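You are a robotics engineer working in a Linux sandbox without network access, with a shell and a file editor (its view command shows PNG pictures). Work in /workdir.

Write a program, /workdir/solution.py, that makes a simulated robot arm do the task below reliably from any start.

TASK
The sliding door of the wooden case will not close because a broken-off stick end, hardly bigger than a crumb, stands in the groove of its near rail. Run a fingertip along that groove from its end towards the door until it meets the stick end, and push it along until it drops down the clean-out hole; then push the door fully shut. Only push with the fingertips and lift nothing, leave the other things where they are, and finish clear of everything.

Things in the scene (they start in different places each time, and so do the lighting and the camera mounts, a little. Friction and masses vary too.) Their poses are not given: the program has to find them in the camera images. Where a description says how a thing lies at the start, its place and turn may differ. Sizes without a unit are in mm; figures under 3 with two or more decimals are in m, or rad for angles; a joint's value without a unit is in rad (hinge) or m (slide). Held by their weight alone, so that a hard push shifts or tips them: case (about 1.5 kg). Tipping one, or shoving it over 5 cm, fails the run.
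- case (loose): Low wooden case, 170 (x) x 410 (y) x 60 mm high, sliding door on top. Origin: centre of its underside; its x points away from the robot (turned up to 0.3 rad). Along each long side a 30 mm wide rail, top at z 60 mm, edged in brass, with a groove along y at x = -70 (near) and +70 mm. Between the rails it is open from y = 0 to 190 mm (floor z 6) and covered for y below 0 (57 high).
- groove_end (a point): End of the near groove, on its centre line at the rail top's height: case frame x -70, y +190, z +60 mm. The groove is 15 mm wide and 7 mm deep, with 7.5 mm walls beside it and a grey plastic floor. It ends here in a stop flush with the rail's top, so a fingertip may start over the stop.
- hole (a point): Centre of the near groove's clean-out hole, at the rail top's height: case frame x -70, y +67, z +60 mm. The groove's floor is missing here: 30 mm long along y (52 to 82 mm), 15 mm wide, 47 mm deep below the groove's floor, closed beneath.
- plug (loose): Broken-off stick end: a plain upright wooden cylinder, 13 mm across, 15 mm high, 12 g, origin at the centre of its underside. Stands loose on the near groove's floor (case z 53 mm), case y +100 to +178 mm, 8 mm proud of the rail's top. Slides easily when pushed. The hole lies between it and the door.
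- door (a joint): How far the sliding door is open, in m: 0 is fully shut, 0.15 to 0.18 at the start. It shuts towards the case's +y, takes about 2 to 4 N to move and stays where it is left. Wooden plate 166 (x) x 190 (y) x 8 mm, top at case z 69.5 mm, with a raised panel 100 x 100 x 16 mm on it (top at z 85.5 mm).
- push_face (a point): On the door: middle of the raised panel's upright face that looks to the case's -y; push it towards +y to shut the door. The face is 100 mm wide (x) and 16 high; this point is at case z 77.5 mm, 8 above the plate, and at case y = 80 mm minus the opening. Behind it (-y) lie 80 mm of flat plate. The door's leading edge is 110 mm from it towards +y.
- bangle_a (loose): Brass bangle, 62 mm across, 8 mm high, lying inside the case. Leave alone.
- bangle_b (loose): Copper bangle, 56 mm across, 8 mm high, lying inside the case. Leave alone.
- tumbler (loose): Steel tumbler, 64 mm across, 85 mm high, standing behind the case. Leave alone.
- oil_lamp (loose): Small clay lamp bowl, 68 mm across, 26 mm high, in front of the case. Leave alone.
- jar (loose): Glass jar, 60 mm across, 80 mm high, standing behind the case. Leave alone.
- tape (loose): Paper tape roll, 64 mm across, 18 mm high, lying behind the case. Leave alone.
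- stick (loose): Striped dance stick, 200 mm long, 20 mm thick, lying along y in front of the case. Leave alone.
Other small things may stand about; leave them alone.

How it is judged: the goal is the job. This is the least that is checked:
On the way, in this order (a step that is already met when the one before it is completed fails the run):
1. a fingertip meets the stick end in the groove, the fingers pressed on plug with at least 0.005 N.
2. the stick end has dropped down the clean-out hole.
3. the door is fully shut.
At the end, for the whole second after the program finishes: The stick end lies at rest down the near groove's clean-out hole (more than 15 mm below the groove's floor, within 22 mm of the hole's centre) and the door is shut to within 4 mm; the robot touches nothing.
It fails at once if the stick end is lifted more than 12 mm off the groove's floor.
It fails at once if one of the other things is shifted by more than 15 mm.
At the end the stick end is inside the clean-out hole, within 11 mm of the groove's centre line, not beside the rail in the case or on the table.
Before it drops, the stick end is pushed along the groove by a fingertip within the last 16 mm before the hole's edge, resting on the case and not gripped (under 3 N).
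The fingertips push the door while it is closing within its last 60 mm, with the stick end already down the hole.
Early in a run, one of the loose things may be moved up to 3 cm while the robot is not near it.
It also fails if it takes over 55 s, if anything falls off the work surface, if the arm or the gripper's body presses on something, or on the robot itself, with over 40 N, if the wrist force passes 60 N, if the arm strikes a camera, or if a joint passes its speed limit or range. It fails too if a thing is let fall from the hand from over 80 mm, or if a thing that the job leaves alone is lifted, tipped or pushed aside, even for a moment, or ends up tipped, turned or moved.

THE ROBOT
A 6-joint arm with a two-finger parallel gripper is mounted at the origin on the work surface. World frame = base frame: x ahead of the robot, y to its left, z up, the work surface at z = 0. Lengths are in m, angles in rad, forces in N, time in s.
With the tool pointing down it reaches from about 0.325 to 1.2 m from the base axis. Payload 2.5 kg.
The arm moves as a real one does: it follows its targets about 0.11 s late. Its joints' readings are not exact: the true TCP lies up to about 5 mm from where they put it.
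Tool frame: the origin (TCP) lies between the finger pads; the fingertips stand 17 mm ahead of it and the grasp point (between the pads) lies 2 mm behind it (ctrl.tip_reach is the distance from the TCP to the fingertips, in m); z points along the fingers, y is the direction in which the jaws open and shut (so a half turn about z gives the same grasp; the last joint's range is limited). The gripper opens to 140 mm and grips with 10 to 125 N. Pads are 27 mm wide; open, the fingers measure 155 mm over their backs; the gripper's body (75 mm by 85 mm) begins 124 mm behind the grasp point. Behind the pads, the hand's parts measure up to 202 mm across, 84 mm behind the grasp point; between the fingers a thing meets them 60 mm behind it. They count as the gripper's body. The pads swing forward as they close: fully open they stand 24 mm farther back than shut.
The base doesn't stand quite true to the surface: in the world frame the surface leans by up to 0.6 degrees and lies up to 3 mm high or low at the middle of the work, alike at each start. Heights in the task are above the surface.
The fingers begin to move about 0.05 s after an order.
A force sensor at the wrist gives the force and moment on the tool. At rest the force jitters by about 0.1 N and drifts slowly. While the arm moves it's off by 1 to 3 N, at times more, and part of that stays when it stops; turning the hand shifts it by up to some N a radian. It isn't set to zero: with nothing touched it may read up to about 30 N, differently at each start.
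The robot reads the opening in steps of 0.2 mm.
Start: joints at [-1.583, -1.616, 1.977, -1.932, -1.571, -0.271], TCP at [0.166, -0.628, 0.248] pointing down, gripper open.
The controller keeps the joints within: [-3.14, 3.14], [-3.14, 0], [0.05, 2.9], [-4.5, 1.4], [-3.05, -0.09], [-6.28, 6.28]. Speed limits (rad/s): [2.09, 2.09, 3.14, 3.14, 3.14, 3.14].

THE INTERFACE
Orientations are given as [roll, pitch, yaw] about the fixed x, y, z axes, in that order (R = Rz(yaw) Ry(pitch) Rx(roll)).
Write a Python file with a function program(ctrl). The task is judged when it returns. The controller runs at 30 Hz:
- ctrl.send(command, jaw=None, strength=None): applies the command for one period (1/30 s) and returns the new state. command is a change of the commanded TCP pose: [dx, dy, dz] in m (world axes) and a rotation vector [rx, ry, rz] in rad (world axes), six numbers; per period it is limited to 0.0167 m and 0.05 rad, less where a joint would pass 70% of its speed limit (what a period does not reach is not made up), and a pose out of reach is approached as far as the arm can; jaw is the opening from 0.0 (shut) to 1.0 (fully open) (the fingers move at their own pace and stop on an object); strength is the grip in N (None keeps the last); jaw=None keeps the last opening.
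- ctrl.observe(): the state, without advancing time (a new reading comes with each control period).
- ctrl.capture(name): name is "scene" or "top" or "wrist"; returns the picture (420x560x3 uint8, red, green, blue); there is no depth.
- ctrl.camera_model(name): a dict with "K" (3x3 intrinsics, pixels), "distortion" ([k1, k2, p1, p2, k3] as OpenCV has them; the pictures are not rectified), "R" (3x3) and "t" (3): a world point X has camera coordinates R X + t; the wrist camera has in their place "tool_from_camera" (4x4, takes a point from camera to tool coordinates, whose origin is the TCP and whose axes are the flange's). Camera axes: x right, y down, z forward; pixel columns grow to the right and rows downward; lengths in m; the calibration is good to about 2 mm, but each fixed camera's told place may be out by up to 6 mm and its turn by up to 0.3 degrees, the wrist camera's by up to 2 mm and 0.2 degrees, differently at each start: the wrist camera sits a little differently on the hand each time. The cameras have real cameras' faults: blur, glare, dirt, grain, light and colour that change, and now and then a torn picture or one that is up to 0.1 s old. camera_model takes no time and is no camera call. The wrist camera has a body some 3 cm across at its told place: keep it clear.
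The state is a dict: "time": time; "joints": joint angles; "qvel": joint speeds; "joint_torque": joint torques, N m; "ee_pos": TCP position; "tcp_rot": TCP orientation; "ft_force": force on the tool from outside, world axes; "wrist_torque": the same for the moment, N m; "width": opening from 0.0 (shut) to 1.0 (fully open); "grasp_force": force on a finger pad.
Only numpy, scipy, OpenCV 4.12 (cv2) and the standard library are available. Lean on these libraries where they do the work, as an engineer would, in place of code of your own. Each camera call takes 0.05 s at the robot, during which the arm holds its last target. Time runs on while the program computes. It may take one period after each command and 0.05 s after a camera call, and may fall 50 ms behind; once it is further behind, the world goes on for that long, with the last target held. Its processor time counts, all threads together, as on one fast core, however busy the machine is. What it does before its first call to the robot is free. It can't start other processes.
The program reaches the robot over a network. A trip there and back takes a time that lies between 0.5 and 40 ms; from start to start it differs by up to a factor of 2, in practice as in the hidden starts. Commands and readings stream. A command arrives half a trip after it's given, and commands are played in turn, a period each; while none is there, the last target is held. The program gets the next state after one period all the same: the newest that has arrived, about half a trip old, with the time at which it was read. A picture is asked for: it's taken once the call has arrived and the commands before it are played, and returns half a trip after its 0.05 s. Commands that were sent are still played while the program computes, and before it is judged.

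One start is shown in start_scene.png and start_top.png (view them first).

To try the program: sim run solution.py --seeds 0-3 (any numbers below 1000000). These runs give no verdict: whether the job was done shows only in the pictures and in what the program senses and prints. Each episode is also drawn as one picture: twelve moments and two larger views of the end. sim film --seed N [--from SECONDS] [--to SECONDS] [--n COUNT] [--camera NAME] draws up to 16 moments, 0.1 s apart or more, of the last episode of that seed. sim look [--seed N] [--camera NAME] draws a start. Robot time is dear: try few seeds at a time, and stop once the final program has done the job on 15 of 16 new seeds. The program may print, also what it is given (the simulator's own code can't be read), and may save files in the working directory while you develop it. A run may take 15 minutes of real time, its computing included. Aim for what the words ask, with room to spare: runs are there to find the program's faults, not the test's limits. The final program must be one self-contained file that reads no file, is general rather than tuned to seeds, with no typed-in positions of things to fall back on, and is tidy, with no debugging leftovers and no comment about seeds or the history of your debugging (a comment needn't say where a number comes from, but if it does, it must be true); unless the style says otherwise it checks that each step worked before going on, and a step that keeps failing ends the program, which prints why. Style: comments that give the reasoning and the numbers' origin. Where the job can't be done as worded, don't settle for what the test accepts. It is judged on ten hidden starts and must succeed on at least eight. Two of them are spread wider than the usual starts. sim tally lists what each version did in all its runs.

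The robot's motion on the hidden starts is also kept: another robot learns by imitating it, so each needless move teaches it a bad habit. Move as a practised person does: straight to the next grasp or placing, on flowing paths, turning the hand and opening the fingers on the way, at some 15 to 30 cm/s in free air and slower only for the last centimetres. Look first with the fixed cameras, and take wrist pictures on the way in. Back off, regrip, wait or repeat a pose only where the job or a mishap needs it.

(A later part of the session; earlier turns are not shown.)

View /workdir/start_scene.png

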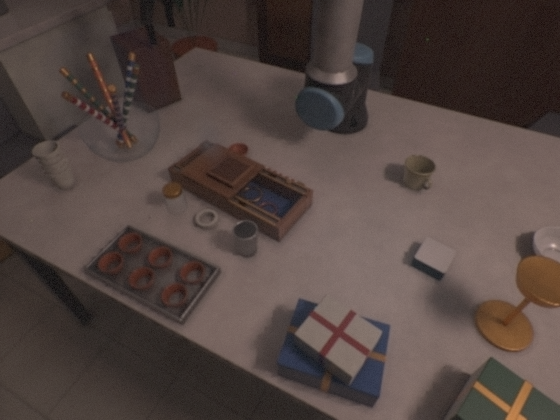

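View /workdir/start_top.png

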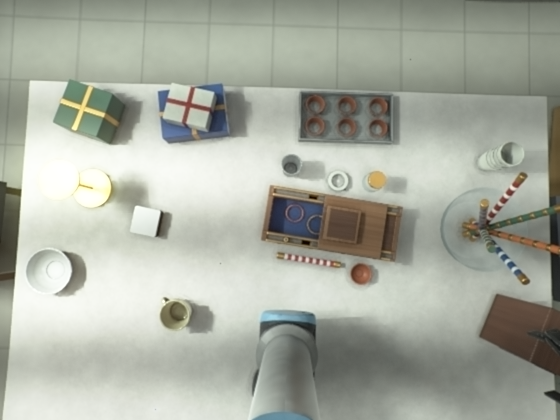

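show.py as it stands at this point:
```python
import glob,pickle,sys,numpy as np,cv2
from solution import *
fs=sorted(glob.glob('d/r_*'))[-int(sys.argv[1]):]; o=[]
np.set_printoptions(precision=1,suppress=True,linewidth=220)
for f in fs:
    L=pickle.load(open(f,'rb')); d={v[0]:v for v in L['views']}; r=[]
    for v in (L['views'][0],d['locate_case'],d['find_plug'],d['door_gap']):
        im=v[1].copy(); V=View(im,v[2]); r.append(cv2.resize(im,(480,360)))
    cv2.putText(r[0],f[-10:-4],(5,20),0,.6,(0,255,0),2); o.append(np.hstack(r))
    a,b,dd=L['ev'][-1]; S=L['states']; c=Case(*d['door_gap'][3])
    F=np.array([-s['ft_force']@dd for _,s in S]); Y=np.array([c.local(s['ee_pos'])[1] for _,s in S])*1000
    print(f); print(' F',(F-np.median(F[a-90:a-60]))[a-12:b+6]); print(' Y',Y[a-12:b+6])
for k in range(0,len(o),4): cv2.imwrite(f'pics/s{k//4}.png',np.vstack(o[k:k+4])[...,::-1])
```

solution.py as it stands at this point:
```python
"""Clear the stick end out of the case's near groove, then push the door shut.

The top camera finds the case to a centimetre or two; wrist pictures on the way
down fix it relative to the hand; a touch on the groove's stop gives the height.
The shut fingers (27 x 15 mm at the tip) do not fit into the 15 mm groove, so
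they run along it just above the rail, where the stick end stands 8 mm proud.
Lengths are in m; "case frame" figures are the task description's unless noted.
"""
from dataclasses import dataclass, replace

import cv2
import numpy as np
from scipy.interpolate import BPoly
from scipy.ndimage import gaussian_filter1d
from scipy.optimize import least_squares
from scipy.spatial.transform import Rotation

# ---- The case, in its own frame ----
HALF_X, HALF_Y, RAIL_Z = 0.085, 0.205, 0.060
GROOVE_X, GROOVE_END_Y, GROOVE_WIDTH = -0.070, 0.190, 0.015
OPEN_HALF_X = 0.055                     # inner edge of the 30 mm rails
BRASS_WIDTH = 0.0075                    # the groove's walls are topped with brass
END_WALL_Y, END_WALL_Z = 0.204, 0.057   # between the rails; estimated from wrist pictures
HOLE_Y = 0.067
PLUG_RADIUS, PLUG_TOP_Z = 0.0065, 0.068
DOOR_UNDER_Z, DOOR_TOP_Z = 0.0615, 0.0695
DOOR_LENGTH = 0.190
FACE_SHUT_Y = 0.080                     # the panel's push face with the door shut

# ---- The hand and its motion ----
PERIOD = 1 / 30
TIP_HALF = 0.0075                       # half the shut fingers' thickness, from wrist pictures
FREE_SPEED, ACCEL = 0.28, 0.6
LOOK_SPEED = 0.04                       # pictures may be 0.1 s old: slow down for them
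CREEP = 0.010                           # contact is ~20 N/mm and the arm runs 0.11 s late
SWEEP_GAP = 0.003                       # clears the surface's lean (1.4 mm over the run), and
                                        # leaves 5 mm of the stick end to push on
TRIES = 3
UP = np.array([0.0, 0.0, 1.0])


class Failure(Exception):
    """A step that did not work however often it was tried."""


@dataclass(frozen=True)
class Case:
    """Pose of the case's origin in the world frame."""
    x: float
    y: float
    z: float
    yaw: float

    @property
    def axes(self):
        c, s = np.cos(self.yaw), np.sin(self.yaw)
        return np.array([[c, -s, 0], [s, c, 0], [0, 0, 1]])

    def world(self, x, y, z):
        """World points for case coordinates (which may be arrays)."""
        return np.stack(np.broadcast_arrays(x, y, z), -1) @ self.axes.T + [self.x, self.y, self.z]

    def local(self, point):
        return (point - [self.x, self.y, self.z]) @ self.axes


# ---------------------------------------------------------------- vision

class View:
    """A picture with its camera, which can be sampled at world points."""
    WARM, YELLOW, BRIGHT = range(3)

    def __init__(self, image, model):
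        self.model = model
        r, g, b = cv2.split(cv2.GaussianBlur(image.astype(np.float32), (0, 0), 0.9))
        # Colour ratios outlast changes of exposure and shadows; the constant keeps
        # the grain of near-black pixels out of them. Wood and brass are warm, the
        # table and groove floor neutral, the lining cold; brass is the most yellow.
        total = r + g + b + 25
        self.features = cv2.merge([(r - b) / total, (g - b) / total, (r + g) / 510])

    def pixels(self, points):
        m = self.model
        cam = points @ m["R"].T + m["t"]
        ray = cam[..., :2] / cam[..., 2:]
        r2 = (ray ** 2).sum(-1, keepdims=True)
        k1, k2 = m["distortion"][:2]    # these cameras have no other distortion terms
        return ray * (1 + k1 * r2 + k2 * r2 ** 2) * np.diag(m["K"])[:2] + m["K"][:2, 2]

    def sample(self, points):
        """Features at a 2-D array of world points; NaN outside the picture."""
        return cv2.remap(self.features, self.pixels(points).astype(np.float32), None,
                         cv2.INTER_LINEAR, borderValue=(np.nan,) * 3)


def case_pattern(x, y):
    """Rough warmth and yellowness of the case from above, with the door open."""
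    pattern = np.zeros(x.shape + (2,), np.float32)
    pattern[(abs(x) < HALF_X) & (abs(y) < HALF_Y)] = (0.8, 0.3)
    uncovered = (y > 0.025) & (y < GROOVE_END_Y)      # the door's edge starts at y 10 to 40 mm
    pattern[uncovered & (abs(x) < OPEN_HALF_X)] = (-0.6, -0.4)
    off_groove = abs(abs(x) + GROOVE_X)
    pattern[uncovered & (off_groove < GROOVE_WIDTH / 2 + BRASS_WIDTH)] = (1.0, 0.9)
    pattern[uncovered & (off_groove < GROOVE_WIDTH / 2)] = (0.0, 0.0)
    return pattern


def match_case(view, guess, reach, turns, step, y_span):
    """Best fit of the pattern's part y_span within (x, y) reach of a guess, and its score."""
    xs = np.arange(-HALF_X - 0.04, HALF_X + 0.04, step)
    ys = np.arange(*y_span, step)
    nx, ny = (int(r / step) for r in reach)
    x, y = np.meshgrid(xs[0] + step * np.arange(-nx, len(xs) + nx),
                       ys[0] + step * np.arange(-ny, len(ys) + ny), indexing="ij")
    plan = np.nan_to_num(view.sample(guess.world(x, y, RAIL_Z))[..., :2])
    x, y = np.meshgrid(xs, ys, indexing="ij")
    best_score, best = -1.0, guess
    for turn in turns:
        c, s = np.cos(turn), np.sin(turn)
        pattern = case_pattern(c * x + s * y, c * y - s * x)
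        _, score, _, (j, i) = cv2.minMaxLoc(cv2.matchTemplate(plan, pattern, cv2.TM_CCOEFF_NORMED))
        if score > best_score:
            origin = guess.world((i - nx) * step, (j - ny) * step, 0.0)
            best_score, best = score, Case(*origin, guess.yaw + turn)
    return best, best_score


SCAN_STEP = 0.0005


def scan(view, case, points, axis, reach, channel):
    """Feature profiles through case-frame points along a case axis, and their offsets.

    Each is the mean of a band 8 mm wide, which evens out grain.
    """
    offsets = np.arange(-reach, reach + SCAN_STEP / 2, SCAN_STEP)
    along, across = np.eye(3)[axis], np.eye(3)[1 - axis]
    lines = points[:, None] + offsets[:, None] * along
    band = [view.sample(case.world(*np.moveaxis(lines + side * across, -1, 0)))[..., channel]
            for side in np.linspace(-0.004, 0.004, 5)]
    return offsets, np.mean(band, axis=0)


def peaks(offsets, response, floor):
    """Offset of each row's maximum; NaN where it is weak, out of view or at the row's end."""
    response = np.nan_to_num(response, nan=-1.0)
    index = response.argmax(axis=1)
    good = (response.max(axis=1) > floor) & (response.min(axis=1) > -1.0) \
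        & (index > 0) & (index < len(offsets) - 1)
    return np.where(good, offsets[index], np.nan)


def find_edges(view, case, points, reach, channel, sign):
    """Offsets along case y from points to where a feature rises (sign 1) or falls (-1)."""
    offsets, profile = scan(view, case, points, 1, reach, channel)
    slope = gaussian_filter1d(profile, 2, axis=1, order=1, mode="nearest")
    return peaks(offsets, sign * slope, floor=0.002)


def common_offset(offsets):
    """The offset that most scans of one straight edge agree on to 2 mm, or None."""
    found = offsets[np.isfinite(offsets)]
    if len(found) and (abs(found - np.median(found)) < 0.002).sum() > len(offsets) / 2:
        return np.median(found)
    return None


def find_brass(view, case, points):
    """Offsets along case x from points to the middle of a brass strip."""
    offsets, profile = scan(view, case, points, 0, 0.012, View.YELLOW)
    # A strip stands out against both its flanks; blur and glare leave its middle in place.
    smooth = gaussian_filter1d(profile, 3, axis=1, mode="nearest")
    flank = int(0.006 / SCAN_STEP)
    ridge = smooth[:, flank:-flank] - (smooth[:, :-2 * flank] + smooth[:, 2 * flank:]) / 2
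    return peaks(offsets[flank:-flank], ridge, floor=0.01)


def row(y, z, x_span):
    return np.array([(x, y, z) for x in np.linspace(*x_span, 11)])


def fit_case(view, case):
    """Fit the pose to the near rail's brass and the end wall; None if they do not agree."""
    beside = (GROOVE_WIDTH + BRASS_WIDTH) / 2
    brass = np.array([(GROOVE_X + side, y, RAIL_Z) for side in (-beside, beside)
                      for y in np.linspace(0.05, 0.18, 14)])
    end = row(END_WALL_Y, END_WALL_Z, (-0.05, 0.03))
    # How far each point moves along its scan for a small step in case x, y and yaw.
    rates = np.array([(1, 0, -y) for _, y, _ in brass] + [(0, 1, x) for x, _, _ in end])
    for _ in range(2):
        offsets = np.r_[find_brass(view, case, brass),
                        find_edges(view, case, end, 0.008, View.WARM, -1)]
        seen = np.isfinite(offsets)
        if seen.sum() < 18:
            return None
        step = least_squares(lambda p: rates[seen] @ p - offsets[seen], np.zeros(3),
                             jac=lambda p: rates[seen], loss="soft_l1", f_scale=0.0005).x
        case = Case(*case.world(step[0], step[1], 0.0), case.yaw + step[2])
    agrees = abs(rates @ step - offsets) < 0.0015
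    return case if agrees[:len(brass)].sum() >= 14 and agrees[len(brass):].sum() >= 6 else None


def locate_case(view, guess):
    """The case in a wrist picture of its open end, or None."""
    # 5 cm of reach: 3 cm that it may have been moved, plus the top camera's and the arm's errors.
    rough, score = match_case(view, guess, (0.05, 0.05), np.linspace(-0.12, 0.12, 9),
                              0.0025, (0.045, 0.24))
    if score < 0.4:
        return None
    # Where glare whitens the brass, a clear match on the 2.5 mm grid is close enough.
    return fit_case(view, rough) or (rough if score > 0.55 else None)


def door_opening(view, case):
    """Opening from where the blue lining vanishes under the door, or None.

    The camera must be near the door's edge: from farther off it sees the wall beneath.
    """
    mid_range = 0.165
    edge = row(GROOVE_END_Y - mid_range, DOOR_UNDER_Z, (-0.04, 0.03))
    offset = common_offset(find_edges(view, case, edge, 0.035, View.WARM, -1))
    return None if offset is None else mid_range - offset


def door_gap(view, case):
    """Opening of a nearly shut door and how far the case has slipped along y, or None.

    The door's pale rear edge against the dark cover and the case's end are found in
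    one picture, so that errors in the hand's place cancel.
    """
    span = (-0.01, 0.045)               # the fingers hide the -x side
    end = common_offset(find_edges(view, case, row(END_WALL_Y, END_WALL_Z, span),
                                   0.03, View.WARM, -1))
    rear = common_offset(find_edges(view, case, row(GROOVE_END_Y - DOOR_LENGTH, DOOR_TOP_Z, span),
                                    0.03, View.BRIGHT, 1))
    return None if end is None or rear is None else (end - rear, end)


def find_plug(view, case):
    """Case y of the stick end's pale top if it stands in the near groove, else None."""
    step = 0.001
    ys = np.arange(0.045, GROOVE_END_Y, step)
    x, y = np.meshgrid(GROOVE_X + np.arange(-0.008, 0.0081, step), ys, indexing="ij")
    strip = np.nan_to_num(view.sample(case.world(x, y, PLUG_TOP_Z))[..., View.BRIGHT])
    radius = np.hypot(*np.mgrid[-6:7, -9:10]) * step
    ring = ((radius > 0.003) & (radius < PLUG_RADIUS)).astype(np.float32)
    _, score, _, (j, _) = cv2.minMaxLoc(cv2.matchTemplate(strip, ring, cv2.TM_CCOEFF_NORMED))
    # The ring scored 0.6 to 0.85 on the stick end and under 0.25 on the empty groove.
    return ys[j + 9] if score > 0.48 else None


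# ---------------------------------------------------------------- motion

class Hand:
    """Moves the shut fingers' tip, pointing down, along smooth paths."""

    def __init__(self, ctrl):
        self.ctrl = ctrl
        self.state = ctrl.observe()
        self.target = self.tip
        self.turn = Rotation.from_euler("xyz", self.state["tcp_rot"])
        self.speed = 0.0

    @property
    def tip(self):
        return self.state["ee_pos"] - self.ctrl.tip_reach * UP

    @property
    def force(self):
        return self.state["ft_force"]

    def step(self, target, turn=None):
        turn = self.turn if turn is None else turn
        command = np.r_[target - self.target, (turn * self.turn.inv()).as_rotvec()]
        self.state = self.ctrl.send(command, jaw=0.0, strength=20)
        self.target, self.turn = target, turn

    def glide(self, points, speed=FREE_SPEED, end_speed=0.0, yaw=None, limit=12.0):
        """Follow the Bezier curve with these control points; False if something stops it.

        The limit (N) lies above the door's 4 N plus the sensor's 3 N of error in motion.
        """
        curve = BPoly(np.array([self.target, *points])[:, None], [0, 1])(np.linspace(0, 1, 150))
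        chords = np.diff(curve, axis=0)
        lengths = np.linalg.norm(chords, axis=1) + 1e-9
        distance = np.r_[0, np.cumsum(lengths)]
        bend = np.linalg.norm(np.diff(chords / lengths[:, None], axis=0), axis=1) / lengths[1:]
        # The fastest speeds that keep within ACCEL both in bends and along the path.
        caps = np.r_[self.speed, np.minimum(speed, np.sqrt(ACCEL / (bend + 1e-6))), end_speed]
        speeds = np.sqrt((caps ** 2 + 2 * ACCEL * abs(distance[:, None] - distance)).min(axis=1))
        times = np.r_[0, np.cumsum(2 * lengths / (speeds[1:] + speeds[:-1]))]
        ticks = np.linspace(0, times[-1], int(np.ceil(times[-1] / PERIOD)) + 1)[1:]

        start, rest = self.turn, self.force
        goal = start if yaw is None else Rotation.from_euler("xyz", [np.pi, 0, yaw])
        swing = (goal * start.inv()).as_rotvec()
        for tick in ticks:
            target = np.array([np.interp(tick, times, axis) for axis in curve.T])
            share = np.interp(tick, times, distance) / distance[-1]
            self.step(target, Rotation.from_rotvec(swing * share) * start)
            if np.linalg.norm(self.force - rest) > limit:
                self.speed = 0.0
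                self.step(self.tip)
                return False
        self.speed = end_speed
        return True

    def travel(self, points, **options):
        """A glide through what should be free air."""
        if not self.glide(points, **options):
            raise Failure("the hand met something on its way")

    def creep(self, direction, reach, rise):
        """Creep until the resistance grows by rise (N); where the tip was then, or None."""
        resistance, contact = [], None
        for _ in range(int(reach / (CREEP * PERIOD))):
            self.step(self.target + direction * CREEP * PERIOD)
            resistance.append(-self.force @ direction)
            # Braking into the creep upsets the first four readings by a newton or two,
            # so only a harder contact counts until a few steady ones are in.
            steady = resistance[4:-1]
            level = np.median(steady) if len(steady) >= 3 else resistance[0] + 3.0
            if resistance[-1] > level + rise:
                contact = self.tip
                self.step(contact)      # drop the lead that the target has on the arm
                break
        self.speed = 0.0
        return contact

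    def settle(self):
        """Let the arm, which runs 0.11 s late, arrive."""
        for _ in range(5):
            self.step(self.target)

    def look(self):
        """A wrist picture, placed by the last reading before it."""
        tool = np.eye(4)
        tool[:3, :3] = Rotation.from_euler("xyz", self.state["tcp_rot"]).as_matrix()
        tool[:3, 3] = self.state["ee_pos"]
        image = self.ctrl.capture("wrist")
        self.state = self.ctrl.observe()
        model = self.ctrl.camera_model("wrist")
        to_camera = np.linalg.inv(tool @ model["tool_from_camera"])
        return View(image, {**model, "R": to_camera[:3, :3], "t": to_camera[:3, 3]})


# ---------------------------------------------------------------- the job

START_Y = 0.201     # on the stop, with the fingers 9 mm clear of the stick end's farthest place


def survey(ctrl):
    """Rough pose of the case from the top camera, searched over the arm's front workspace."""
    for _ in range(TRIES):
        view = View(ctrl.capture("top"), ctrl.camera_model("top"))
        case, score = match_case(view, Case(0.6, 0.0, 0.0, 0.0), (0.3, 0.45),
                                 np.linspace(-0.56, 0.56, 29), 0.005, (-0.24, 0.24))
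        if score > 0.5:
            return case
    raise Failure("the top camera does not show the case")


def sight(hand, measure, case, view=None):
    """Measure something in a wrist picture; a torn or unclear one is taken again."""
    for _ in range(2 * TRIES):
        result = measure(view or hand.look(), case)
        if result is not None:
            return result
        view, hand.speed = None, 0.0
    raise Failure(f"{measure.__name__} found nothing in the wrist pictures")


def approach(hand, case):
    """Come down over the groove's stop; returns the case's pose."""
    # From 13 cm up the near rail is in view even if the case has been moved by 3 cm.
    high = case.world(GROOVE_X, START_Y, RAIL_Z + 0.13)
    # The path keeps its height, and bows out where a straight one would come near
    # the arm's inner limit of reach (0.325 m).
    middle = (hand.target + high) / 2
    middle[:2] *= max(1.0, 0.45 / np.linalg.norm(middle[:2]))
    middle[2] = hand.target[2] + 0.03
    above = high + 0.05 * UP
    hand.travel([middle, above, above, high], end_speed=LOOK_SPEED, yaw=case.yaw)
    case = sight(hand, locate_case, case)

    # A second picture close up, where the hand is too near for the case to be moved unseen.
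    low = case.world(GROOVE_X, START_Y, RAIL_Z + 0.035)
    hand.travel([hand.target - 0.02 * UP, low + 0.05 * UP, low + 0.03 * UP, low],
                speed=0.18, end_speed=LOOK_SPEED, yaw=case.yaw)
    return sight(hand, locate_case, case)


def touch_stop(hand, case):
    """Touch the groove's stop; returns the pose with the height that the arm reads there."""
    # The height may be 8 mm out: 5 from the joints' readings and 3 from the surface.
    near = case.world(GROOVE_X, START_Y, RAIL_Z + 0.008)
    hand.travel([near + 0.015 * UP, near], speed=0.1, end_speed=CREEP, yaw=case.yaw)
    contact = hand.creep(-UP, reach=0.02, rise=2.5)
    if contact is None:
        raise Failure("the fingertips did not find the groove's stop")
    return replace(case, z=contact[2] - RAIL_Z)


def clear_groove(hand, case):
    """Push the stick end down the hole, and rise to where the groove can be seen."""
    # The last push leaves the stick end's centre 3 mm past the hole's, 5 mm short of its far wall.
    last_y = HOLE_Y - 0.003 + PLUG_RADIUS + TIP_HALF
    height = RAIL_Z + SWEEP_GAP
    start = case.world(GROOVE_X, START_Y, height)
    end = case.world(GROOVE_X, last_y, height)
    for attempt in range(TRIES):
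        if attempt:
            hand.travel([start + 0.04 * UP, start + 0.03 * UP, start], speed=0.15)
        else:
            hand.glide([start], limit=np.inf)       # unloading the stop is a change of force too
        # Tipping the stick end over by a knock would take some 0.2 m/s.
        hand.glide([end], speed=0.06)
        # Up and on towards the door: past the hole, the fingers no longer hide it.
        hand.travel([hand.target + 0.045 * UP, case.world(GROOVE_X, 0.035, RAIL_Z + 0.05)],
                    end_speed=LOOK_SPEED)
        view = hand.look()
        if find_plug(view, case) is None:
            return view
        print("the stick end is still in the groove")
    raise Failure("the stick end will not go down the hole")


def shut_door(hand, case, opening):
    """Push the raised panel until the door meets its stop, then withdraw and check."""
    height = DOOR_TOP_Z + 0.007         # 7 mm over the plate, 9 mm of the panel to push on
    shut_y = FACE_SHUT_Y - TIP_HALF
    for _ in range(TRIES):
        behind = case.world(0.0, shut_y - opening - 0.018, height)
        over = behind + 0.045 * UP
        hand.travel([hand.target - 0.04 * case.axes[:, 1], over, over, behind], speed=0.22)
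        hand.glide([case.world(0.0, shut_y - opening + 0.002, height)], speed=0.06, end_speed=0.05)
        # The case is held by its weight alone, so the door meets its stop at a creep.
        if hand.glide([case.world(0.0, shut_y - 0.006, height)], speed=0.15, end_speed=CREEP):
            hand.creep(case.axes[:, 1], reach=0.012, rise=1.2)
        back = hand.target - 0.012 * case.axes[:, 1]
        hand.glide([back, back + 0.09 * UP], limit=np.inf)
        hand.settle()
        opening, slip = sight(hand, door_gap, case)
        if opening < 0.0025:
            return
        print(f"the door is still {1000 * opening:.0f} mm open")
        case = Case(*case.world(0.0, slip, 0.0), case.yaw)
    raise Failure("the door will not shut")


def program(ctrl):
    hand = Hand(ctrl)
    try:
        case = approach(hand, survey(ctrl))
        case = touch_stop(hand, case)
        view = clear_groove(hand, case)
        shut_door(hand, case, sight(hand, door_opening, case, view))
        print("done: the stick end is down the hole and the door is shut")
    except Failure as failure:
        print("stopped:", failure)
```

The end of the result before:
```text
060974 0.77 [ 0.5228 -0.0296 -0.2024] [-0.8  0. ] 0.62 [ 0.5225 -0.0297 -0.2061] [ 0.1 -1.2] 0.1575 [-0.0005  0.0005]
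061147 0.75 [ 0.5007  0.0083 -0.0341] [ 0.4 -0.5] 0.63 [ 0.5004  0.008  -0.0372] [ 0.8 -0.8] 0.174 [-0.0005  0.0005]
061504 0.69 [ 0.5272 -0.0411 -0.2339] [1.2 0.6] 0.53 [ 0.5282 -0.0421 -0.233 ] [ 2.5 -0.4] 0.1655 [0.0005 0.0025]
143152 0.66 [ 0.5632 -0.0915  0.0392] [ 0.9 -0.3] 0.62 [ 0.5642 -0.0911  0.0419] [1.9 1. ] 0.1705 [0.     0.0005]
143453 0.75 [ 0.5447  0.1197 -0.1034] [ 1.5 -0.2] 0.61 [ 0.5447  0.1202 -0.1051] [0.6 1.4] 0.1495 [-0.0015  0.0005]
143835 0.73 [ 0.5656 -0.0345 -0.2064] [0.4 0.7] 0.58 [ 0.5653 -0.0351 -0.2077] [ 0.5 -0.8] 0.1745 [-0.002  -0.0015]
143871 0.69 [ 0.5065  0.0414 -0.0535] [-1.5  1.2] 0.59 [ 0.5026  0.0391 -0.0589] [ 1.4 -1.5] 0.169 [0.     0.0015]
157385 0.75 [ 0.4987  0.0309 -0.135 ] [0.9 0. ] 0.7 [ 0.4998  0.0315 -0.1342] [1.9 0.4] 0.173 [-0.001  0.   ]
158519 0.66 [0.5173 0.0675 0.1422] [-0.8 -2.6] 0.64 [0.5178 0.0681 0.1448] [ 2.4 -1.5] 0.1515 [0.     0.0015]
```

```bash
cd /workdir; python3 - <<'E'
s=open('solution.py').read()
def rep(a,b):
    global s
    assert s.count(a)==1,a
    s=s.replace(a,b)
rep("yaw=None, limit=12.0):","yaw=None):")
rep('''False if something stops it.

        The limit (N) lies above the door's 4 N plus the sensor's 3 N of error in motion.
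        """''','''False if something stops it."""''')
rep("TRIES = 3\n","BLOCKED = 14.0                          # N; twice the door's 4 N plus the sensor's 3 N of error\nTRIES = 3\n")
rep("        start, rest = self.turn, self.force\n","        start = self.turn\n")
rep('''            self.step(target, Rotation.from_rotvec(swing * share) * start)
            if np.linalg.norm(self.force - rest) > limit:''','''            heading = (target - self.target) / (np.linalg.norm(target - self.target) + 1e-9)
            self.step(target, Rotation.from_rotvec(swing * share) * start)
            if -self.force @ heading > BLOCKED:''')
rep('''        return self.state["ft_force"]
''','''        return self.state["ft_force"] - self.force_zero
''')
rep('''        self.speed = 0.0

    @property
    def tip''','''        self.speed = 0.0
        self.force_zero = self.state["ft_force"]

    @property
    def tip''')
rep('''        self.state = self.ctrl.observe()
        model''','''        self.state = self.ctrl.observe()
        self.force_zero = self.state["ft_force"]    # pictures are always taken in free air
        model''')
rep('''        if attempt:
            hand.travel([start + 0.04 * UP, start + 0.03 * UP, start], speed=0.15)
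        else:
            hand.glide([start], limit=np.inf)       # unloading the stop is a change of force too
''','''        # The first run starts from the touch; a further one comes back over the stick end.
        arch = [start + 0.04 * UP, start + 0.03 * UP] if attempt else []
        hand.travel([*arch, start], speed=0.15)
''')
rep("hand.glide([back, back + 0.09 * UP], limit=np.inf)","hand.travel([back, back + 0.09 * UP])")
rep('''        hand.travel([hand.target - 0.04 * case.axes[:, 1], over, over, behind], speed=0.22)
''','''        onward = hand.target + 0.25 * ((behind - hand.target) @ along) * along
        hand.travel([onward, over, over, behind], speed=0.22)
''')
rep("    shut_y = FACE_SHUT_Y - TIP_HALF\n","    shut_y = FACE_SHUT_Y - TIP_HALF\n    along = case.axes[:, 1]\n")
rep("hand.creep(case.axes[:, 1], reach","hand.creep(along, reach")
rep("0.012 * case.axes[:, 1]","0.012 * along")
rep('''        behind = case.world(0.0, shut_y - opening - 0.018, height)
''','''        # Come down 18 mm behind the panel: the opening was measured on the move.
        behind = case.world(0.0, shut_y - opening - 0.018, height)
''')
rep('''        # The case is held by its weight alone, so the door meets its stop at a creep.
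''','''        # The case is held by its weight alone and may slide at 1.5 N over the door's drag,
        # so the door meets its stop at a creep, within 6 mm of where it is expected.
''')
rep("        if opening < 0.0025:","        if opening < 0.0025:            # 4 mm are allowed, less the picture's error")
open('solution.py','w').write(s)
E
cat > inj2.py <<'E'
_g=Hand.glide; _n=[0,0]
def _gl(s,pts,**k):
    if k=={'speed':0.06} and not _n[0]:
        _n[0]=1; d=pts[0]-s.target; pts=[pts[0]-d/np.linalg.norm(d)*.028]
    return _g(s,pts,**k)
Hand.glide=_gl
_c2=Hand.creep
def _cc(s,d,**k):
    if abs(d[2])<.5 and not _n[1]: _n[1]=1; s.speed=0; return None
    return _c2(s,d,**k)
Hand.creep=_cc
E
cat solution.py tail.py inj2.py > dev.py; sim run dev.py --seeds 9-10 | grep -v drawn; python3 - <<'E'
import glob,pickle,numpy as np
L=pickle.load(open(sorted(glob.glob('/workdir/d/r_*'))[-1],'rb'))
P=np.array([s['ee_pos'] for _,s in L['states']]);T=np.array([s['time'] for _,s in L['states']])
print((np.linalg.norm(np.diff(P,axis=0),axis=1)/np.maximum(np.diff(T),1e-3)*100)[:300:2].round().astype(int))
E
```

```text
seed 9: ran (22.13 s, 0.11 s of it while the program computed)
  peaks (forces smoothed over 0.04 s; joint_speed as a share of its limit): {'wrist_N': 10.6, 'joint_speed': 0.33}
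  printed:
    0.00 survey [ 0.555 -0.04   0.    -0.16 ]
    3.86 locate_case [ 0.5461 -0.045   0.     -0.1825]
    4.64 locate_case [ 0.5458 -0.045   0.     -0.1841]
    creep 12.3
    6.46 touch_stop [ 0.5458 -0.045  -0.0043 -0.1841]
    9.12 find_plug 0.09300000000000004
    the stick end is still in the groove
    13.55 find_plug None
    13.55 door_opening 0.15099999999999997
    17.33 door_gap (np.float64(0.008000000000000007), np.float64(2.7755575615628914e-17))
    the door is still 8 mm open
    creep None
    20.78 door_gap (np.float64(-0.0005000000000000004), np.float64(0.004500000000000032))
    done: the stick end is down the hole and the door is shut
    /workdir/d/r_1799214264268.pkl
seed 10: ran (21.73 s, 0.11 s of it while the program computed)
  peaks (forces smoothed over 0.04 s; joint_speed as a share of its limit): {'wrist_N': 10.97, 'joint_speed': 0.35}
  printed:
    0.00 survey [ 0.535 -0.015  0.    -0.04 ]
    3.89 locate_case [ 0.5319 -0.0134  0.     -0.0428]
    4.67 locate_case [ 0.528  -0.0153  0.     -0.0564]
    creep 12.3
    6.49 touch_stop [ 0.528  -0.0153 -0.0043 -0.0564]
    9.16 find_plug 0.09500000000000004
    the stick end is still in the groove
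    13.58 find_plug None
    13.58 door_opening 0.15349999999999997
    17.40 door_gap (np.float64(0.0050000000000000044), np.float64(-0.0004999999999999727))
    the door is still 5 mm open
    creep 5.1
    20.38 door_gap (np.float64(-0.0010000000000000009), np.float64(0.0005000000000000282))
    done: the stick end is down the hole and the door is shut
    /workdir/d/r_1799214263800.pkl
2 run
[ 1  4  5  8 12 16 21 24 27 28 28 28 28 28 28 28 28 28 28 28 28 28 28 28
 28 28 28 28 28 28 28 28 28 28 28 28 28 28 28 28 28 28 28 28 28 28 28 28
 27 24 20 16 13 12 11  7  4  7 11 14 16 17 17 17 15 12  7  4  6  8  9  8
  5  3  2  1  1  1  1  1  1  1  1  1  1  1  1  1  1  1  1  1  1  0  1  2
  1  3  5  6  6  6  6  6  6  6  6  6  6  6  6  6  6  6  6  6  6  6  6  6
  5  3  2  5  8 12 13 15 17 18 17 14 10  2  4  8 12 14 15 15 15 15 15 15
 15 15 15 15 15 15]
```

```bash
cd /workdir; python3 show.py 2
```

```text
d/r_1799214263800.pkl
 F [-2.1 -2.2 -2.  -1.9 -1.9 -2.1 -2.8 -2.8 -2.3 -2.5 -1.2 -1.6 -1.2 -1.9 -1.4 -0.3 -0.2 -0.2 -0.2 -0.4 -0.6 -0.6 -0.3 -0.5 -0.4 -0.2 -0.3 -0.6 -0.6 -0.7  1.5  0.4 -0.3 -2.5 -2.9 -2.8 -3.1 -2.5]
 Y [50.6 51.6 52.9 54.5 56.2 58.  59.8 61.7 63.6 65.4 66.5 66.9 67.  66.9 67.  67.  67.2 67.4 67.7 68.  68.3 68.7 69.  69.3 69.7 70.  70.3 70.6 71.  71.3 71.6 71.9 71.9 71.7 71.4 70.8 69.9 68.8]
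d/r_1799214264268.pkl
 F [-1.8 -1.8 -1.6 -1.3 -1.7 -0.7 -0.9 -1.8 -1.6 -2.  -2.2 -2.5 -2.1  1.8 -0.3 -0.1  0.3  0.1 -0.3 -0.4 -0.4 -0.3  0.   0.1  0.2  0.2  0.3  0.4  0.5  0.3  0.5  0.1  0.  -0.   0.3  0.7  0.4  1.1  0.9  1.1  1.3  1.1  1.1
  1.   0.8  0.8  0.6  0.6  0.3  0.1 -1.2 -2.3 -2.5 -2.2]
 Y [46.7 46.9 47.5 48.5 49.9 51.4 53.2 55.  56.8 58.7 60.6 62.5 64.  65.  65.7 66.3 66.8 67.2 67.6 67.9 68.3 68.6 69.  69.3 69.6 70.  70.3 70.6 70.9 71.3 71.6 72.  72.3 72.6 73.  73.3 73.6 73.9 74.2 74.6 74.9 75.2 75.6
 75.9 76.2 76.6 76.9 77.2 77.6 77.7 77.6 77.2 76.5 75.6]
```

```bash
cd /workdir; cat > fo.py <<'E'
import glob,pickle,sys,numpy as np
from solution import *
np.set_printoptions(precision=1,suppress=True,linewidth=220)
for f in sorted(glob.glob('d/r_*'))[-int(sys.argv[1]):]:
    L=pickle.load(open(f,'rb')); S=L['states']; c=Case(*[v for v in L['views'] if v[0]=='door_gap'][0][3])
    F=-np.array([s['ft_force'] for _,s in S])@c.axes[:,1]; P=np.array([c.local(s['ee_pos']) for _,s in S]); V=np.r_[0,np.diff(P[:,1])*30]
    a,b,_=L['ev'][0]; z=np.median(F[a+5:b-2]); z2=np.median(F[-3:])
    fast=(abs(P[:,0])<.002)&(P[:,2]<.092)&(V>.14); a,b,_=L['ev'][-1]
    print(f[-10:-4],'zero drift %.1f fast %.2f creep %.2f last'%(z2-z,F[fast].mean()-z2,np.median(F[a+4:a+14])-z2),F[b-8:b+2]-z2,'y %.1f'%(P[b-1,1]*1e3))
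E
python3 fo.py 11
```

```text
060974 zero drift -0.4 fast nan creep 2.42 last [2.6 2.8 2.4 2.5 2.4 2.3 5.7 3.7 3.5 1.2] y 74.2
061147 zero drift -0.1 fast nan creep 2.21 last [2.3 2.2 2.  2.1 2.1 2.1 4.8 4.1 3.2 0.8] y 72.5
061504 zero drift -0.2 fast nan creep 2.30 last [2.1 1.8 1.9 3.9 3.9 4.  4.2 3.7 3.  0.6] y 75.5
143152 zero drift -0.1 fast nan creep 2.16 last [2.2 2.  2.  2.  2.1 2.3 4.9 2.8 2.4 0.3] y 73.8
143453 zero drift 0.1 fast nan creep 2.07 last [2.1 2.1 2.1 2.  2.2 1.9 3.4 2.6 2.1 0.1] y 74.9
143835 zero drift -0.1 fast nan creep 2.08 last [2.  2.1 2.1 2.  2.1 2.  3.8 3.1 2.5 0.1] y 72.8
143871 zero drift nan fast nan creep 2.14 last [2.2 2.  2.2 2.2 2.5 2.7 3.8 3.3 2.8 0.8] y 74.5
157385 zero drift 0.2 fast nan creep 1.83 last [2.  2.3 2.5 2.5 2.2 2.2 4.4 3.8 3.3 0.9] y 73.8
158519 zero drift -0.1 fast nan creep 2.05 last [2.1 3.2 3.2 2.8 3.  3.1 3.4 2.4 2.1 0. ] y 74.9
263800 zero drift 0.1 fast nan creep 2.24 last [2.2 2.4 2.3 2.  2.  1.9 4.  2.9 2.3 0.1] y 71.4
264268 zero drift 0.1 fast nan creep 2.07 last [3.3 3.1 3.1 3.  2.8 2.8 2.7 2.7 2.3 2.2] y 77.2
/workdir/fo.py:9: RuntimeWarning: Mean of empty slice.
  print(f[-10:-4],'zero drift %.1f fast %.2f creep %.2f last'%(z2-z,F[fast].mean()-z2,np.median(F[a+4:a+14])-z2),F[b-8:b+2]-z2,'y %.1f'%(P[b-1,1]*1e3))
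numpy/_core/_methods.py:144: RuntimeWarning: invalid value encountered in scalar divide
  ret = ret.dtype.type(ret / rcount)
numpy/_core/fromnumeric.py:3860: RuntimeWarning: Mean of empty slice.
  return _methods._mean(a, axis=axis, dtype=dtype,
```

```bash
cd /workdir; python3 - <<'E'
s=open('solution.py').read()
def rep(a,b):
    global s
    assert s.count(a)==1,a
    s=s.replace(a,b)
rep('''        # The case is held by its weight alone and may slide at 1.5 N over the door's drag,
        # so the door meets its stop at a creep, within 6 mm of where it is expected.
''','''        # As measured, the door drags with 2 N at a creep and 3 N at 0.15 m/s, and the case
        # may slide from about 3 N. So push gently, creep the last 6 mm, and go no more than
        # 3.5 mm past the expected stop if it is not felt.
''')
rep("speed=0.15, end_speed=CREEP):\n            hand.creep(along, reach=0.012, rise=1.2)","speed=0.1, end_speed=CREEP):\n            hand.creep(along, reach=0.0095, rise=1.0)")
rep("for _ in range(int(reach / (CREEP * PERIOD))):","for _ in range(round(reach / (CREEP * PERIOD))):")
rep('''    # The last push leaves the stick end's centre 3 mm past the hole's, 5 mm short of its far wall.
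''','''    # The run ends with the stick end's centre 3 mm past the hole's: it has long lost its
    # footing by then, and is still 5 mm short of the hole's far wall.
''')
rep('''    """Push the stick end down the hole, and rise to where the groove can be seen."""''','''    """Push the stick end down the hole; returns the picture that shows the groove clear."""''')
rep("        # Tipping the stick end over by a knock would take some 0.2 m/s.\n","        # Slow enough not to knock it over: that takes 2.4 mm of lift, the energy of 0.2 m/s.\n")
rep('''        print("done: the stick end is down the hole and the door is shut")''','''        print("done: the groove is clear and the door is shut")''')
open('solution.py','w').write(s)
E
cat solution.py; awk 'length>100' solution.py; sim run solution.py --seeds 100-107 | grep -v drawn
```

```text
"""Clear the stick end out of the case's near groove, then push the door shut.

The top camera finds the case to a centimetre or two; wrist pictures on the way
down fix it relative to the hand; a touch on the groove's stop gives the height.
The shut fingers (27 x 15 mm at the tip) do not fit into the 15 mm groove, so
they run along it just above the rail, where the stick end stands 8 mm proud.
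Lengths are in m; "case frame" figures are the task description's unless noted.
"""
from dataclasses import dataclass, replace

import cv2
import numpy as np
from scipy.interpolate import BPoly
from scipy.ndimage import gaussian_filter1d
from scipy.optimize import least_squares
from scipy.spatial.transform import Rotation

# ---- The case, in its own frame ----
HALF_X, HALF_Y, RAIL_Z = 0.085, 0.205, 0.060
GROOVE_X, GROOVE_END_Y, GROOVE_WIDTH = -0.070, 0.190, 0.015
OPEN_HALF_X = 0.055                     # inner edge of the 30 mm rails
BRASS_WIDTH = 0.0075                    # the groove's walls are topped with brass
END_WALL_Y, END_WALL_Z = 0.204, 0.057   # between the rails; estimated from wrist pictures
HOLE_Y = 0.067
PLUG_RADIUS, PLUG_TOP_Z = 0.0065, 0.068
DOOR_UNDER_Z, DOOR_TOP_Z = 0.0615, 0.0695
DOOR_LENGTH = 0.190
FACE_SHUT_Y = 0.080                     # the panel's push face with the door shut

# ---- The hand and its motion ----
PERIOD = 1 / 30
TIP_HALF = 0.0075                       # half the shut fingers' thickness, from wrist pictures
FREE_SPEED, ACCEL = 0.28, 0.6
LOOK_SPEED = 0.04                       # pictures may be 0.1 s old: slow down for them
CREEP = 0.010                           # contact is ~20 N/mm and the arm runs 0.11 s late
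SWEEP_GAP = 0.003                       # clears the surface's lean (1.4 mm over the run), and
                                        # leaves 5 mm of the stick end to push on
BLOCKED = 14.0                          # N; twice the door's 4 N plus the sensor's 3 N of error
TRIES = 3
UP = np.array([0.0, 0.0, 1.0])


class Failure(Exception):
    """A step that did not work however often it was tried."""


@dataclass(frozen=True)
class Case:
    """Pose of the case's origin in the world frame."""
    x: float
    y: float
    z: float
    yaw: float

    @property
    def axes(self):
        c, s = np.cos(self.yaw), np.sin(self.yaw)
        return np.array([[c, -s, 0], [s, c, 0], [0, 0, 1]])

    def world(self, x, y, z):
        """World points for case coordinates (which may be arrays)."""
        return np.stack(np.broadcast_arrays(x, y, z), -1) @ self.axes.T + [self.x, self.y, self.z]

    def local(self, point):
        return (point - [self.x, self.y, self.z]) @ self.axes


# ---------------------------------------------------------------- vision

class View:
    """A picture with its camera, which can be sampled at world points."""
    WARM, YELLOW, BRIGHT = range(3)

    def __init__(self, image, model):
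        self.model = model
        r, g, b = cv2.split(cv2.GaussianBlur(image.astype(np.float32), (0, 0), 0.9))
        # Colour ratios outlast changes of exposure and shadows; the constant keeps
        # the grain of near-black pixels out of them. Wood and brass are warm, the
        # table and groove floor neutral, the lining cold; brass is the most yellow.
        total = r + g + b + 25
        self.features = cv2.merge([(r - b) / total, (g - b) / total, (r + g) / 510])

    def pixels(self, points):
        m = self.model
        cam = points @ m["R"].T + m["t"]
        ray = cam[..., :2] / cam[..., 2:]
        r2 = (ray ** 2).sum(-1, keepdims=True)
        k1, k2 = m["distortion"][:2]    # these cameras have no other distortion terms
        return ray * (1 + k1 * r2 + k2 * r2 ** 2) * np.diag(m["K"])[:2] + m["K"][:2, 2]

    def sample(self, points):
        """Features at a 2-D array of world points; NaN outside the picture."""
        return cv2.remap(self.features, self.pixels(points).astype(np.float32), None,
                         cv2.INTER_LINEAR, borderValue=(np.nan,) * 3)


def case_pattern(x, y):
    """Rough warmth and yellowness of the case from above, with the door open."""
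    pattern = np.zeros(x.shape + (2,), np.float32)
    pattern[(abs(x) < HALF_X) & (abs(y) < HALF_Y)] = (0.8, 0.3)
    uncovered = (y > 0.025) & (y < GROOVE_END_Y)      # the door's edge starts at y 10 to 40 mm
    pattern[uncovered & (abs(x) < OPEN_HALF_X)] = (-0.6, -0.4)
    off_groove = abs(abs(x) + GROOVE_X)
    pattern[uncovered & (off_groove < GROOVE_WIDTH / 2 + BRASS_WIDTH)] = (1.0, 0.9)
    pattern[uncovered & (off_groove < GROOVE_WIDTH / 2)] = (0.0, 0.0)
    return pattern


def match_case(view, guess, reach, turns, step, y_span):
    """Best fit of the pattern's part y_span within (x, y) reach of a guess, and its score."""
    xs = np.arange(-HALF_X - 0.04, HALF_X + 0.04, step)
    ys = np.arange(*y_span, step)
    nx, ny = (int(r / step) for r in reach)
    x, y = np.meshgrid(xs[0] + step * np.arange(-nx, len(xs) + nx),
                       ys[0] + step * np.arange(-ny, len(ys) + ny), indexing="ij")
    plan = np.nan_to_num(view.sample(guess.world(x, y, RAIL_Z))[..., :2])
    x, y = np.meshgrid(xs, ys, indexing="ij")
    best_score, best = -1.0, guess
    for turn in turns:
        c, s = np.cos(turn), np.sin(turn)
        pattern = case_pattern(c * x + s * y, c * y - s * x)
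        _, score, _, (j, i) = cv2.minMaxLoc(cv2.matchTemplate(plan, pattern, cv2.TM_CCOEFF_NORMED))
        if score > best_score:
            origin = guess.world((i - nx) * step, (j - ny) * step, 0.0)
            best_score, best = score, Case(*origin, guess.yaw + turn)
    return best, best_score


SCAN_STEP = 0.0005


def scan(view, case, points, axis, reach, channel):
    """Feature profiles through case-frame points along a case axis, and their offsets.

    Each is the mean of a band 8 mm wide, which evens out grain.
    """
    offsets = np.arange(-reach, reach + SCAN_STEP / 2, SCAN_STEP)
    along, across = np.eye(3)[axis], np.eye(3)[1 - axis]
    lines = points[:, None] + offsets[:, None] * along
    band = [view.sample(case.world(*np.moveaxis(lines + side * across, -1, 0)))[..., channel]
            for side in np.linspace(-0.004, 0.004, 5)]
    return offsets, np.mean(band, axis=0)


def peaks(offsets, response, floor):
    """Offset of each row's maximum; NaN where it is weak, out of view or at the row's end."""
    response = np.nan_to_num(response, nan=-1.0)
    index = response.argmax(axis=1)
    good = (response.max(axis=1) > floor) & (response.min(axis=1) > -1.0) \
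        & (index > 0) & (index < len(offsets) - 1)
    return np.where(good, offsets[index], np.nan)


def find_edges(view, case, points, reach, channel, sign):
    """Offsets along case y from points to where a feature rises (sign 1) or falls (-1)."""
    offsets, profile = scan(view, case, points, 1, reach, channel)
    slope = gaussian_filter1d(profile, 2, axis=1, order=1, mode="nearest")
    return peaks(offsets, sign * slope, floor=0.002)


def common_offset(offsets):
    """The offset that most scans of one straight edge agree on to 2 mm, or None."""
    found = offsets[np.isfinite(offsets)]
    if len(found) and (abs(found - np.median(found)) < 0.002).sum() > len(offsets) / 2:
        return np.median(found)
    return None


def find_brass(view, case, points):
    """Offsets along case x from points to the middle of a brass strip."""
    offsets, profile = scan(view, case, points, 0, 0.012, View.YELLOW)
    # A strip stands out against both its flanks; blur and glare leave its middle in place.
    smooth = gaussian_filter1d(profile, 3, axis=1, mode="nearest")
    flank = int(0.006 / SCAN_STEP)
    ridge = smooth[:, flank:-flank] - (smooth[:, :-2 * flank] + smooth[:, 2 * flank:]) / 2
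    return peaks(offsets[flank:-flank], ridge, floor=0.01)


def row(y, z, x_span):
    return np.array([(x, y, z) for x in np.linspace(*x_span, 11)])


def fit_case(view, case):
    """Fit the pose to the near rail's brass and the end wall; None if they do not agree."""
    beside = (GROOVE_WIDTH + BRASS_WIDTH) / 2
    brass = np.array([(GROOVE_X + side, y, RAIL_Z) for side in (-beside, beside)
                      for y in np.linspace(0.05, 0.18, 14)])
    end = row(END_WALL_Y, END_WALL_Z, (-0.05, 0.03))
    # How far each point moves along its scan for a small step in case x, y and yaw.
    rates = np.array([(1, 0, -y) for _, y, _ in brass] + [(0, 1, x) for x, _, _ in end])
    for _ in range(2):
        offsets = np.r_[find_brass(view, case, brass),
                        find_edges(view, case, end, 0.008, View.WARM, -1)]
        seen = np.isfinite(offsets)
        if seen.sum() < 18:
            return None
        step = least_squares(lambda p: rates[seen] @ p - offsets[seen], np.zeros(3),
                             jac=lambda p: rates[seen], loss="soft_l1", f_scale=0.0005).x
        case = Case(*case.world(step[0], step[1], 0.0), case.yaw + step[2])
    agrees = abs(rates @ step - offsets) < 0.0015
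    return case if agrees[:len(brass)].sum() >= 14 and agrees[len(brass):].sum() >= 6 else None


def locate_case(view, guess):
    """The case in a wrist picture of its open end, or None."""
    # 5 cm of reach: 3 cm that it may have been moved, plus the top camera's and the arm's errors.
    rough, score = match_case(view, guess, (0.05, 0.05), np.linspace(-0.12, 0.12, 9),
                              0.0025, (0.045, 0.24))
    if score < 0.4:
        return None
    # Where glare whitens the brass, a clear match on the 2.5 mm grid is close enough.
    return fit_case(view, rough) or (rough if score > 0.55 else None)


def door_opening(view, case):
    """Opening from where the blue lining vanishes under the door, or None.

    The camera must be near the door's edge: from farther off it sees the wall beneath.
    """
    mid_range = 0.165
    edge = row(GROOVE_END_Y - mid_range, DOOR_UNDER_Z, (-0.04, 0.03))
    offset = common_offset(find_edges(view, case, edge, 0.035, View.WARM, -1))
    return None if offset is None else mid_range - offset


def door_gap(view, case):
    """Opening of a nearly shut door and how far the case has slipped along y, or None.

    The door's pale rear edge against the dark cover and the case's end are found in
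    one picture, so that errors in the hand's place cancel.
    """
    span = (-0.01, 0.045)               # the fingers hide the -x side
    end = common_offset(find_edges(view, case, row(END_WALL_Y, END_WALL_Z, span),
                                   0.03, View.WARM, -1))
    rear = common_offset(find_edges(view, case, row(GROOVE_END_Y - DOOR_LENGTH, DOOR_TOP_Z, span),
                                    0.03, View.BRIGHT, 1))
    return None if end is None or rear is None else (end - rear, end)


def find_plug(view, case):
    """Case y of the stick end's pale top if it stands in the near groove, else None."""
    step = 0.001
    ys = np.arange(0.045, GROOVE_END_Y, step)
    x, y = np.meshgrid(GROOVE_X + np.arange(-0.008, 0.0081, step), ys, indexing="ij")
    strip = np.nan_to_num(view.sample(case.world(x, y, PLUG_TOP_Z))[..., View.BRIGHT])
    radius = np.hypot(*np.mgrid[-6:7, -9:10]) * step
    ring = ((radius > 0.003) & (radius < PLUG_RADIUS)).astype(np.float32)
    _, score, _, (j, _) = cv2.minMaxLoc(cv2.matchTemplate(strip, ring, cv2.TM_CCOEFF_NORMED))
    # The ring scored 0.6 to 0.85 on the stick end and under 0.25 on the empty groove.
    return ys[j + 9] if score > 0.48 else None


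# ---------------------------------------------------------------- motion

class Hand:
    """Moves the shut fingers' tip, pointing down, along smooth paths."""

    def __init__(self, ctrl):
        self.ctrl = ctrl
        self.state = ctrl.observe()
        self.target = self.tip
        self.turn = Rotation.from_euler("xyz", self.state["tcp_rot"])
        self.speed = 0.0
        self.force_zero = self.state["ft_force"]

    @property
    def tip(self):
        return self.state["ee_pos"] - self.ctrl.tip_reach * UP

    @property
    def force(self):
        return self.state["ft_force"] - self.force_zero

    def step(self, target, turn=None):
        turn = self.turn if turn is None else turn
        command = np.r_[target - self.target, (turn * self.turn.inv()).as_rotvec()]
        self.state = self.ctrl.send(command, jaw=0.0, strength=20)
        self.target, self.turn = target, turn

    def glide(self, points, speed=FREE_SPEED, end_speed=0.0, yaw=None):
        """Follow the Bezier curve with these control points; False if something stops it."""
        curve = BPoly(np.array([self.target, *points])[:, None], [0, 1])(np.linspace(0, 1, 150))
        chords = np.diff(curve, axis=0)
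        lengths = np.linalg.norm(chords, axis=1) + 1e-9
        distance = np.r_[0, np.cumsum(lengths)]
        bend = np.linalg.norm(np.diff(chords / lengths[:, None], axis=0), axis=1) / lengths[1:]
        # The fastest speeds that keep within ACCEL both in bends and along the path.
        caps = np.r_[self.speed, np.minimum(speed, np.sqrt(ACCEL / (bend + 1e-6))), end_speed]
        speeds = np.sqrt((caps ** 2 + 2 * ACCEL * abs(distance[:, None] - distance)).min(axis=1))
        times = np.r_[0, np.cumsum(2 * lengths / (speeds[1:] + speeds[:-1]))]
        ticks = np.linspace(0, times[-1], int(np.ceil(times[-1] / PERIOD)) + 1)[1:]

        start = self.turn
        goal = start if yaw is None else Rotation.from_euler("xyz", [np.pi, 0, yaw])
        swing = (goal * start.inv()).as_rotvec()
        for tick in ticks:
            target = np.array([np.interp(tick, times, axis) for axis in curve.T])
            share = np.interp(tick, times, distance) / distance[-1]
            heading = (target - self.target) / (np.linalg.norm(target - self.target) + 1e-9)
            self.step(target, Rotation.from_rotvec(swing * share) * start)
            if -self.force @ heading > BLOCKED:
                self.speed = 0.0
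                self.step(self.tip)
                return False
        self.speed = end_speed
        return True

    def travel(self, points, **options):
        """A glide through what should be free air."""
        if not self.glide(points, **options):
            raise Failure("the hand met something on its way")

    def creep(self, direction, reach, rise):
        """Creep until the resistance grows by rise (N); where the tip was then, or None."""
        resistance, contact = [], None
        for _ in range(round(reach / (CREEP * PERIOD))):
            self.step(self.target + direction * CREEP * PERIOD)
            resistance.append(-self.force @ direction)
            # Braking into the creep upsets the first four readings by a newton or two,
            # so only a harder contact counts until a few steady ones are in.
            steady = resistance[4:-1]
            level = np.median(steady) if len(steady) >= 3 else resistance[0] + 3.0
            if resistance[-1] > level + rise:
                contact = self.tip
                self.step(contact)      # drop the lead that the target has on the arm
                break
        self.speed = 0.0
        return contact

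    def settle(self):
        """Let the arm, which runs 0.11 s late, arrive."""
        for _ in range(5):
            self.step(self.target)

    def look(self):
        """A wrist picture, placed by the last reading before it."""
        tool = np.eye(4)
        tool[:3, :3] = Rotation.from_euler("xyz", self.state["tcp_rot"]).as_matrix()
        tool[:3, 3] = self.state["ee_pos"]
        image = self.ctrl.capture("wrist")
        self.state = self.ctrl.observe()
        self.force_zero = self.state["ft_force"]    # pictures are always taken in free air
        model = self.ctrl.camera_model("wrist")
        to_camera = np.linalg.inv(tool @ model["tool_from_camera"])
        return View(image, {**model, "R": to_camera[:3, :3], "t": to_camera[:3, 3]})


# ---------------------------------------------------------------- the job

START_Y = 0.201     # on the stop, with the fingers 9 mm clear of the stick end's farthest place


def survey(ctrl):
    """Rough pose of the case from the top camera, searched over the arm's front workspace."""
    for _ in range(TRIES):
        view = View(ctrl.capture("top"), ctrl.camera_model("top"))
        case, score = match_case(view, Case(0.6, 0.0, 0.0, 0.0), (0.3, 0.45),
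                                 np.linspace(-0.56, 0.56, 29), 0.005, (-0.24, 0.24))
        if score > 0.5:
            return case
    raise Failure("the top camera does not show the case")


def sight(hand, measure, case, view=None):
    """Measure something in a wrist picture; a torn or unclear one is taken again."""
    for _ in range(2 * TRIES):
        result = measure(view or hand.look(), case)
        if result is not None:
            return result
        view, hand.speed = None, 0.0
    raise Failure(f"{measure.__name__} found nothing in the wrist pictures")


def approach(hand, case):
    """Come down over the groove's stop; returns the case's pose."""
    # From 13 cm up the near rail is in view even if the case has been moved by 3 cm.
    high = case.world(GROOVE_X, START_Y, RAIL_Z + 0.13)
    # The path keeps its height, and bows out where a straight one would come near
    # the arm's inner limit of reach (0.325 m).
    middle = (hand.target + high) / 2
    middle[:2] *= max(1.0, 0.45 / np.linalg.norm(middle[:2]))
    middle[2] = hand.target[2] + 0.03
    above = high + 0.05 * UP
    hand.travel([middle, above, above, high], end_speed=LOOK_SPEED, yaw=case.yaw)
    case = sight(hand, locate_case, case)

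    # A second picture close up, where the hand is too near for the case to be moved unseen.
    low = case.world(GROOVE_X, START_Y, RAIL_Z + 0.035)
    hand.travel([hand.target - 0.02 * UP, low + 0.05 * UP, low + 0.03 * UP, low],
                speed=0.18, end_speed=LOOK_SPEED, yaw=case.yaw)
    return sight(hand, locate_case, case)


def touch_stop(hand, case):
    """Touch the groove's stop; returns the pose with the height that the arm reads there."""
    # The height may be 8 mm out: 5 from the joints' readings and 3 from the surface.
    near = case.world(GROOVE_X, START_Y, RAIL_Z + 0.008)
    hand.travel([near + 0.015 * UP, near], speed=0.1, end_speed=CREEP, yaw=case.yaw)
    contact = hand.creep(-UP, reach=0.02, rise=2.5)
    if contact is None:
        raise Failure("the fingertips did not find the groove's stop")
    return replace(case, z=contact[2] - RAIL_Z)


def clear_groove(hand, case):
    """Push the stick end down the hole; returns the picture that shows the groove clear."""
    # The run ends with the stick end's centre 3 mm past the hole's: it has long lost its
    # footing by then, and is still 5 mm short of the hole's far wall.
    last_y = HOLE_Y - 0.003 + PLUG_RADIUS + TIP_HALF
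    height = RAIL_Z + SWEEP_GAP
    start = case.world(GROOVE_X, START_Y, height)
    end = case.world(GROOVE_X, last_y, height)
    for attempt in range(TRIES):
        # The first run starts from the touch; a further one comes back over the stick end.
        arch = [start + 0.04 * UP, start + 0.03 * UP] if attempt else []
        hand.travel([*arch, start], speed=0.15)
        # Slow enough not to knock it over: that takes 2.4 mm of lift, the energy of 0.2 m/s.
        hand.glide([end], speed=0.06)
        # Up and on towards the door: past the hole, the fingers no longer hide it.
        hand.travel([hand.target + 0.045 * UP, case.world(GROOVE_X, 0.035, RAIL_Z + 0.05)],
                    end_speed=LOOK_SPEED)
        view = hand.look()
        if find_plug(view, case) is None:
            return view
        print("the stick end is still in the groove")
    raise Failure("the stick end will not go down the hole")


def shut_door(hand, case, opening):
    """Push the raised panel until the door meets its stop, then withdraw and check."""
    height = DOOR_TOP_Z + 0.007         # 7 mm over the plate, 9 mm of the panel to push on
    shut_y = FACE_SHUT_Y - TIP_HALF
    along = case.axes[:, 1]
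    for _ in range(TRIES):
        # Come down 18 mm behind the panel: the opening was measured on the move.
        behind = case.world(0.0, shut_y - opening - 0.018, height)
        over = behind + 0.045 * UP
        onward = hand.target + 0.25 * ((behind - hand.target) @ along) * along
        hand.travel([onward, over, over, behind], speed=0.22)
        hand.glide([case.world(0.0, shut_y - opening + 0.002, height)], speed=0.06, end_speed=0.05)
        # As measured, the door drags with 2 N at a creep and 3 N at 0.15 m/s, and the case
        # may slide from about 3 N. So push gently, creep the last 6 mm, and go no more than
        # 3.5 mm past the expected stop if it is not felt.
        if hand.glide([case.world(0.0, shut_y - 0.006, height)], speed=0.1, end_speed=CREEP):
            hand.creep(along, reach=0.0095, rise=1.0)
        back = hand.target - 0.012 * along
        hand.travel([back, back + 0.09 * UP])
        hand.settle()
        opening, slip = sight(hand, door_gap, case)
        if opening < 0.0025:            # 4 mm are allowed, less the picture's error
            return
        print(f"the door is still {1000 * opening:.0f} mm open")
        case = Case(*case.world(0.0, slip, 0.0), case.yaw)
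    raise Failure("the door will not shut")


def program(ctrl):
    hand = Hand(ctrl)
    try:
        case = approach(hand, survey(ctrl))
        case = touch_stop(hand, case)
        view = clear_groove(hand, case)
        shut_door(hand, case, sight(hand, door_opening, case, view))
        print("done: the groove is clear and the door is shut")
    except Failure as failure:
        print("stopped:", failure)
seed 100: ran (16.23 s, 0.11 s of it while the program computed)
  peaks (forces smoothed over 0.04 s; joint_speed as a share of its limit): {'wrist_N': 11.29, 'joint_speed': 0.33}
  printed:
    done: the groove is clear and the door is shut
seed 101: ran (16.17 s, 0.12 s of it while the program computed)
  peaks (forces smoothed over 0.04 s; joint_speed as a share of its limit): {'wrist_N': 12.1, 'joint_speed': 0.36}
  printed:
    done: the groove is clear and the door is shut
seed 102: ran (16.79 s, 0.11 s of it while the program computed)
  peaks (forces smoothed over 0.04 s; joint_speed as a share of its limit): {'wrist_N': 10.28, 'joint_speed': 0.37}
  printed:
    done: the groove is clear and the door is shut
seed 103: ran (16.27 s, 0.11 s of it while the program computed)
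  peaks (forces smoothed over 0.04 s; joint_speed as a share of its limit): {'wrist_N': 10.52, 'joint_speed': 0.39}
  printed:
    done: the groove is clear and the door is shut
seed 104: ran (15.73 s, 0.11 s of it while the program computed)
  peaks (forces smoothed over 0.04 s; joint_speed as a share of its limit): {'wrist_N': 10.1, 'joint_speed': 0.35}
  printed:
    done: the groove is clear and the door is shut
seed 105: ran (16.32 s, 0.09 s of it while the program computed)
  peaks (forces smoothed over 0.04 s; joint_speed as a share of its limit): {'wrist_N': 11.52, 'joint_speed': 0.36}
  printed:
    done: the groove is clear and the door is shut
seed 106: ran (15.86 s, 0.1 s of it while the program computed)
  peaks (forces smoothed over 0.04 s; joint_speed as a share of its limit): {'wrist_N': 13.17, 'joint_speed': 0.33}
  printed:
    done: the groove is clear and the door is shut
seed 107: ran (15.72 s, 0.1 s of it while the program computed)
  peaks (forces smoothed over 0.04 s; joint_speed as a share of its limit): {'wrist_N': 10.86, 'joint_speed': 0.35}
  printed:
    done: the groove is clear and the door is shut
8 run
```

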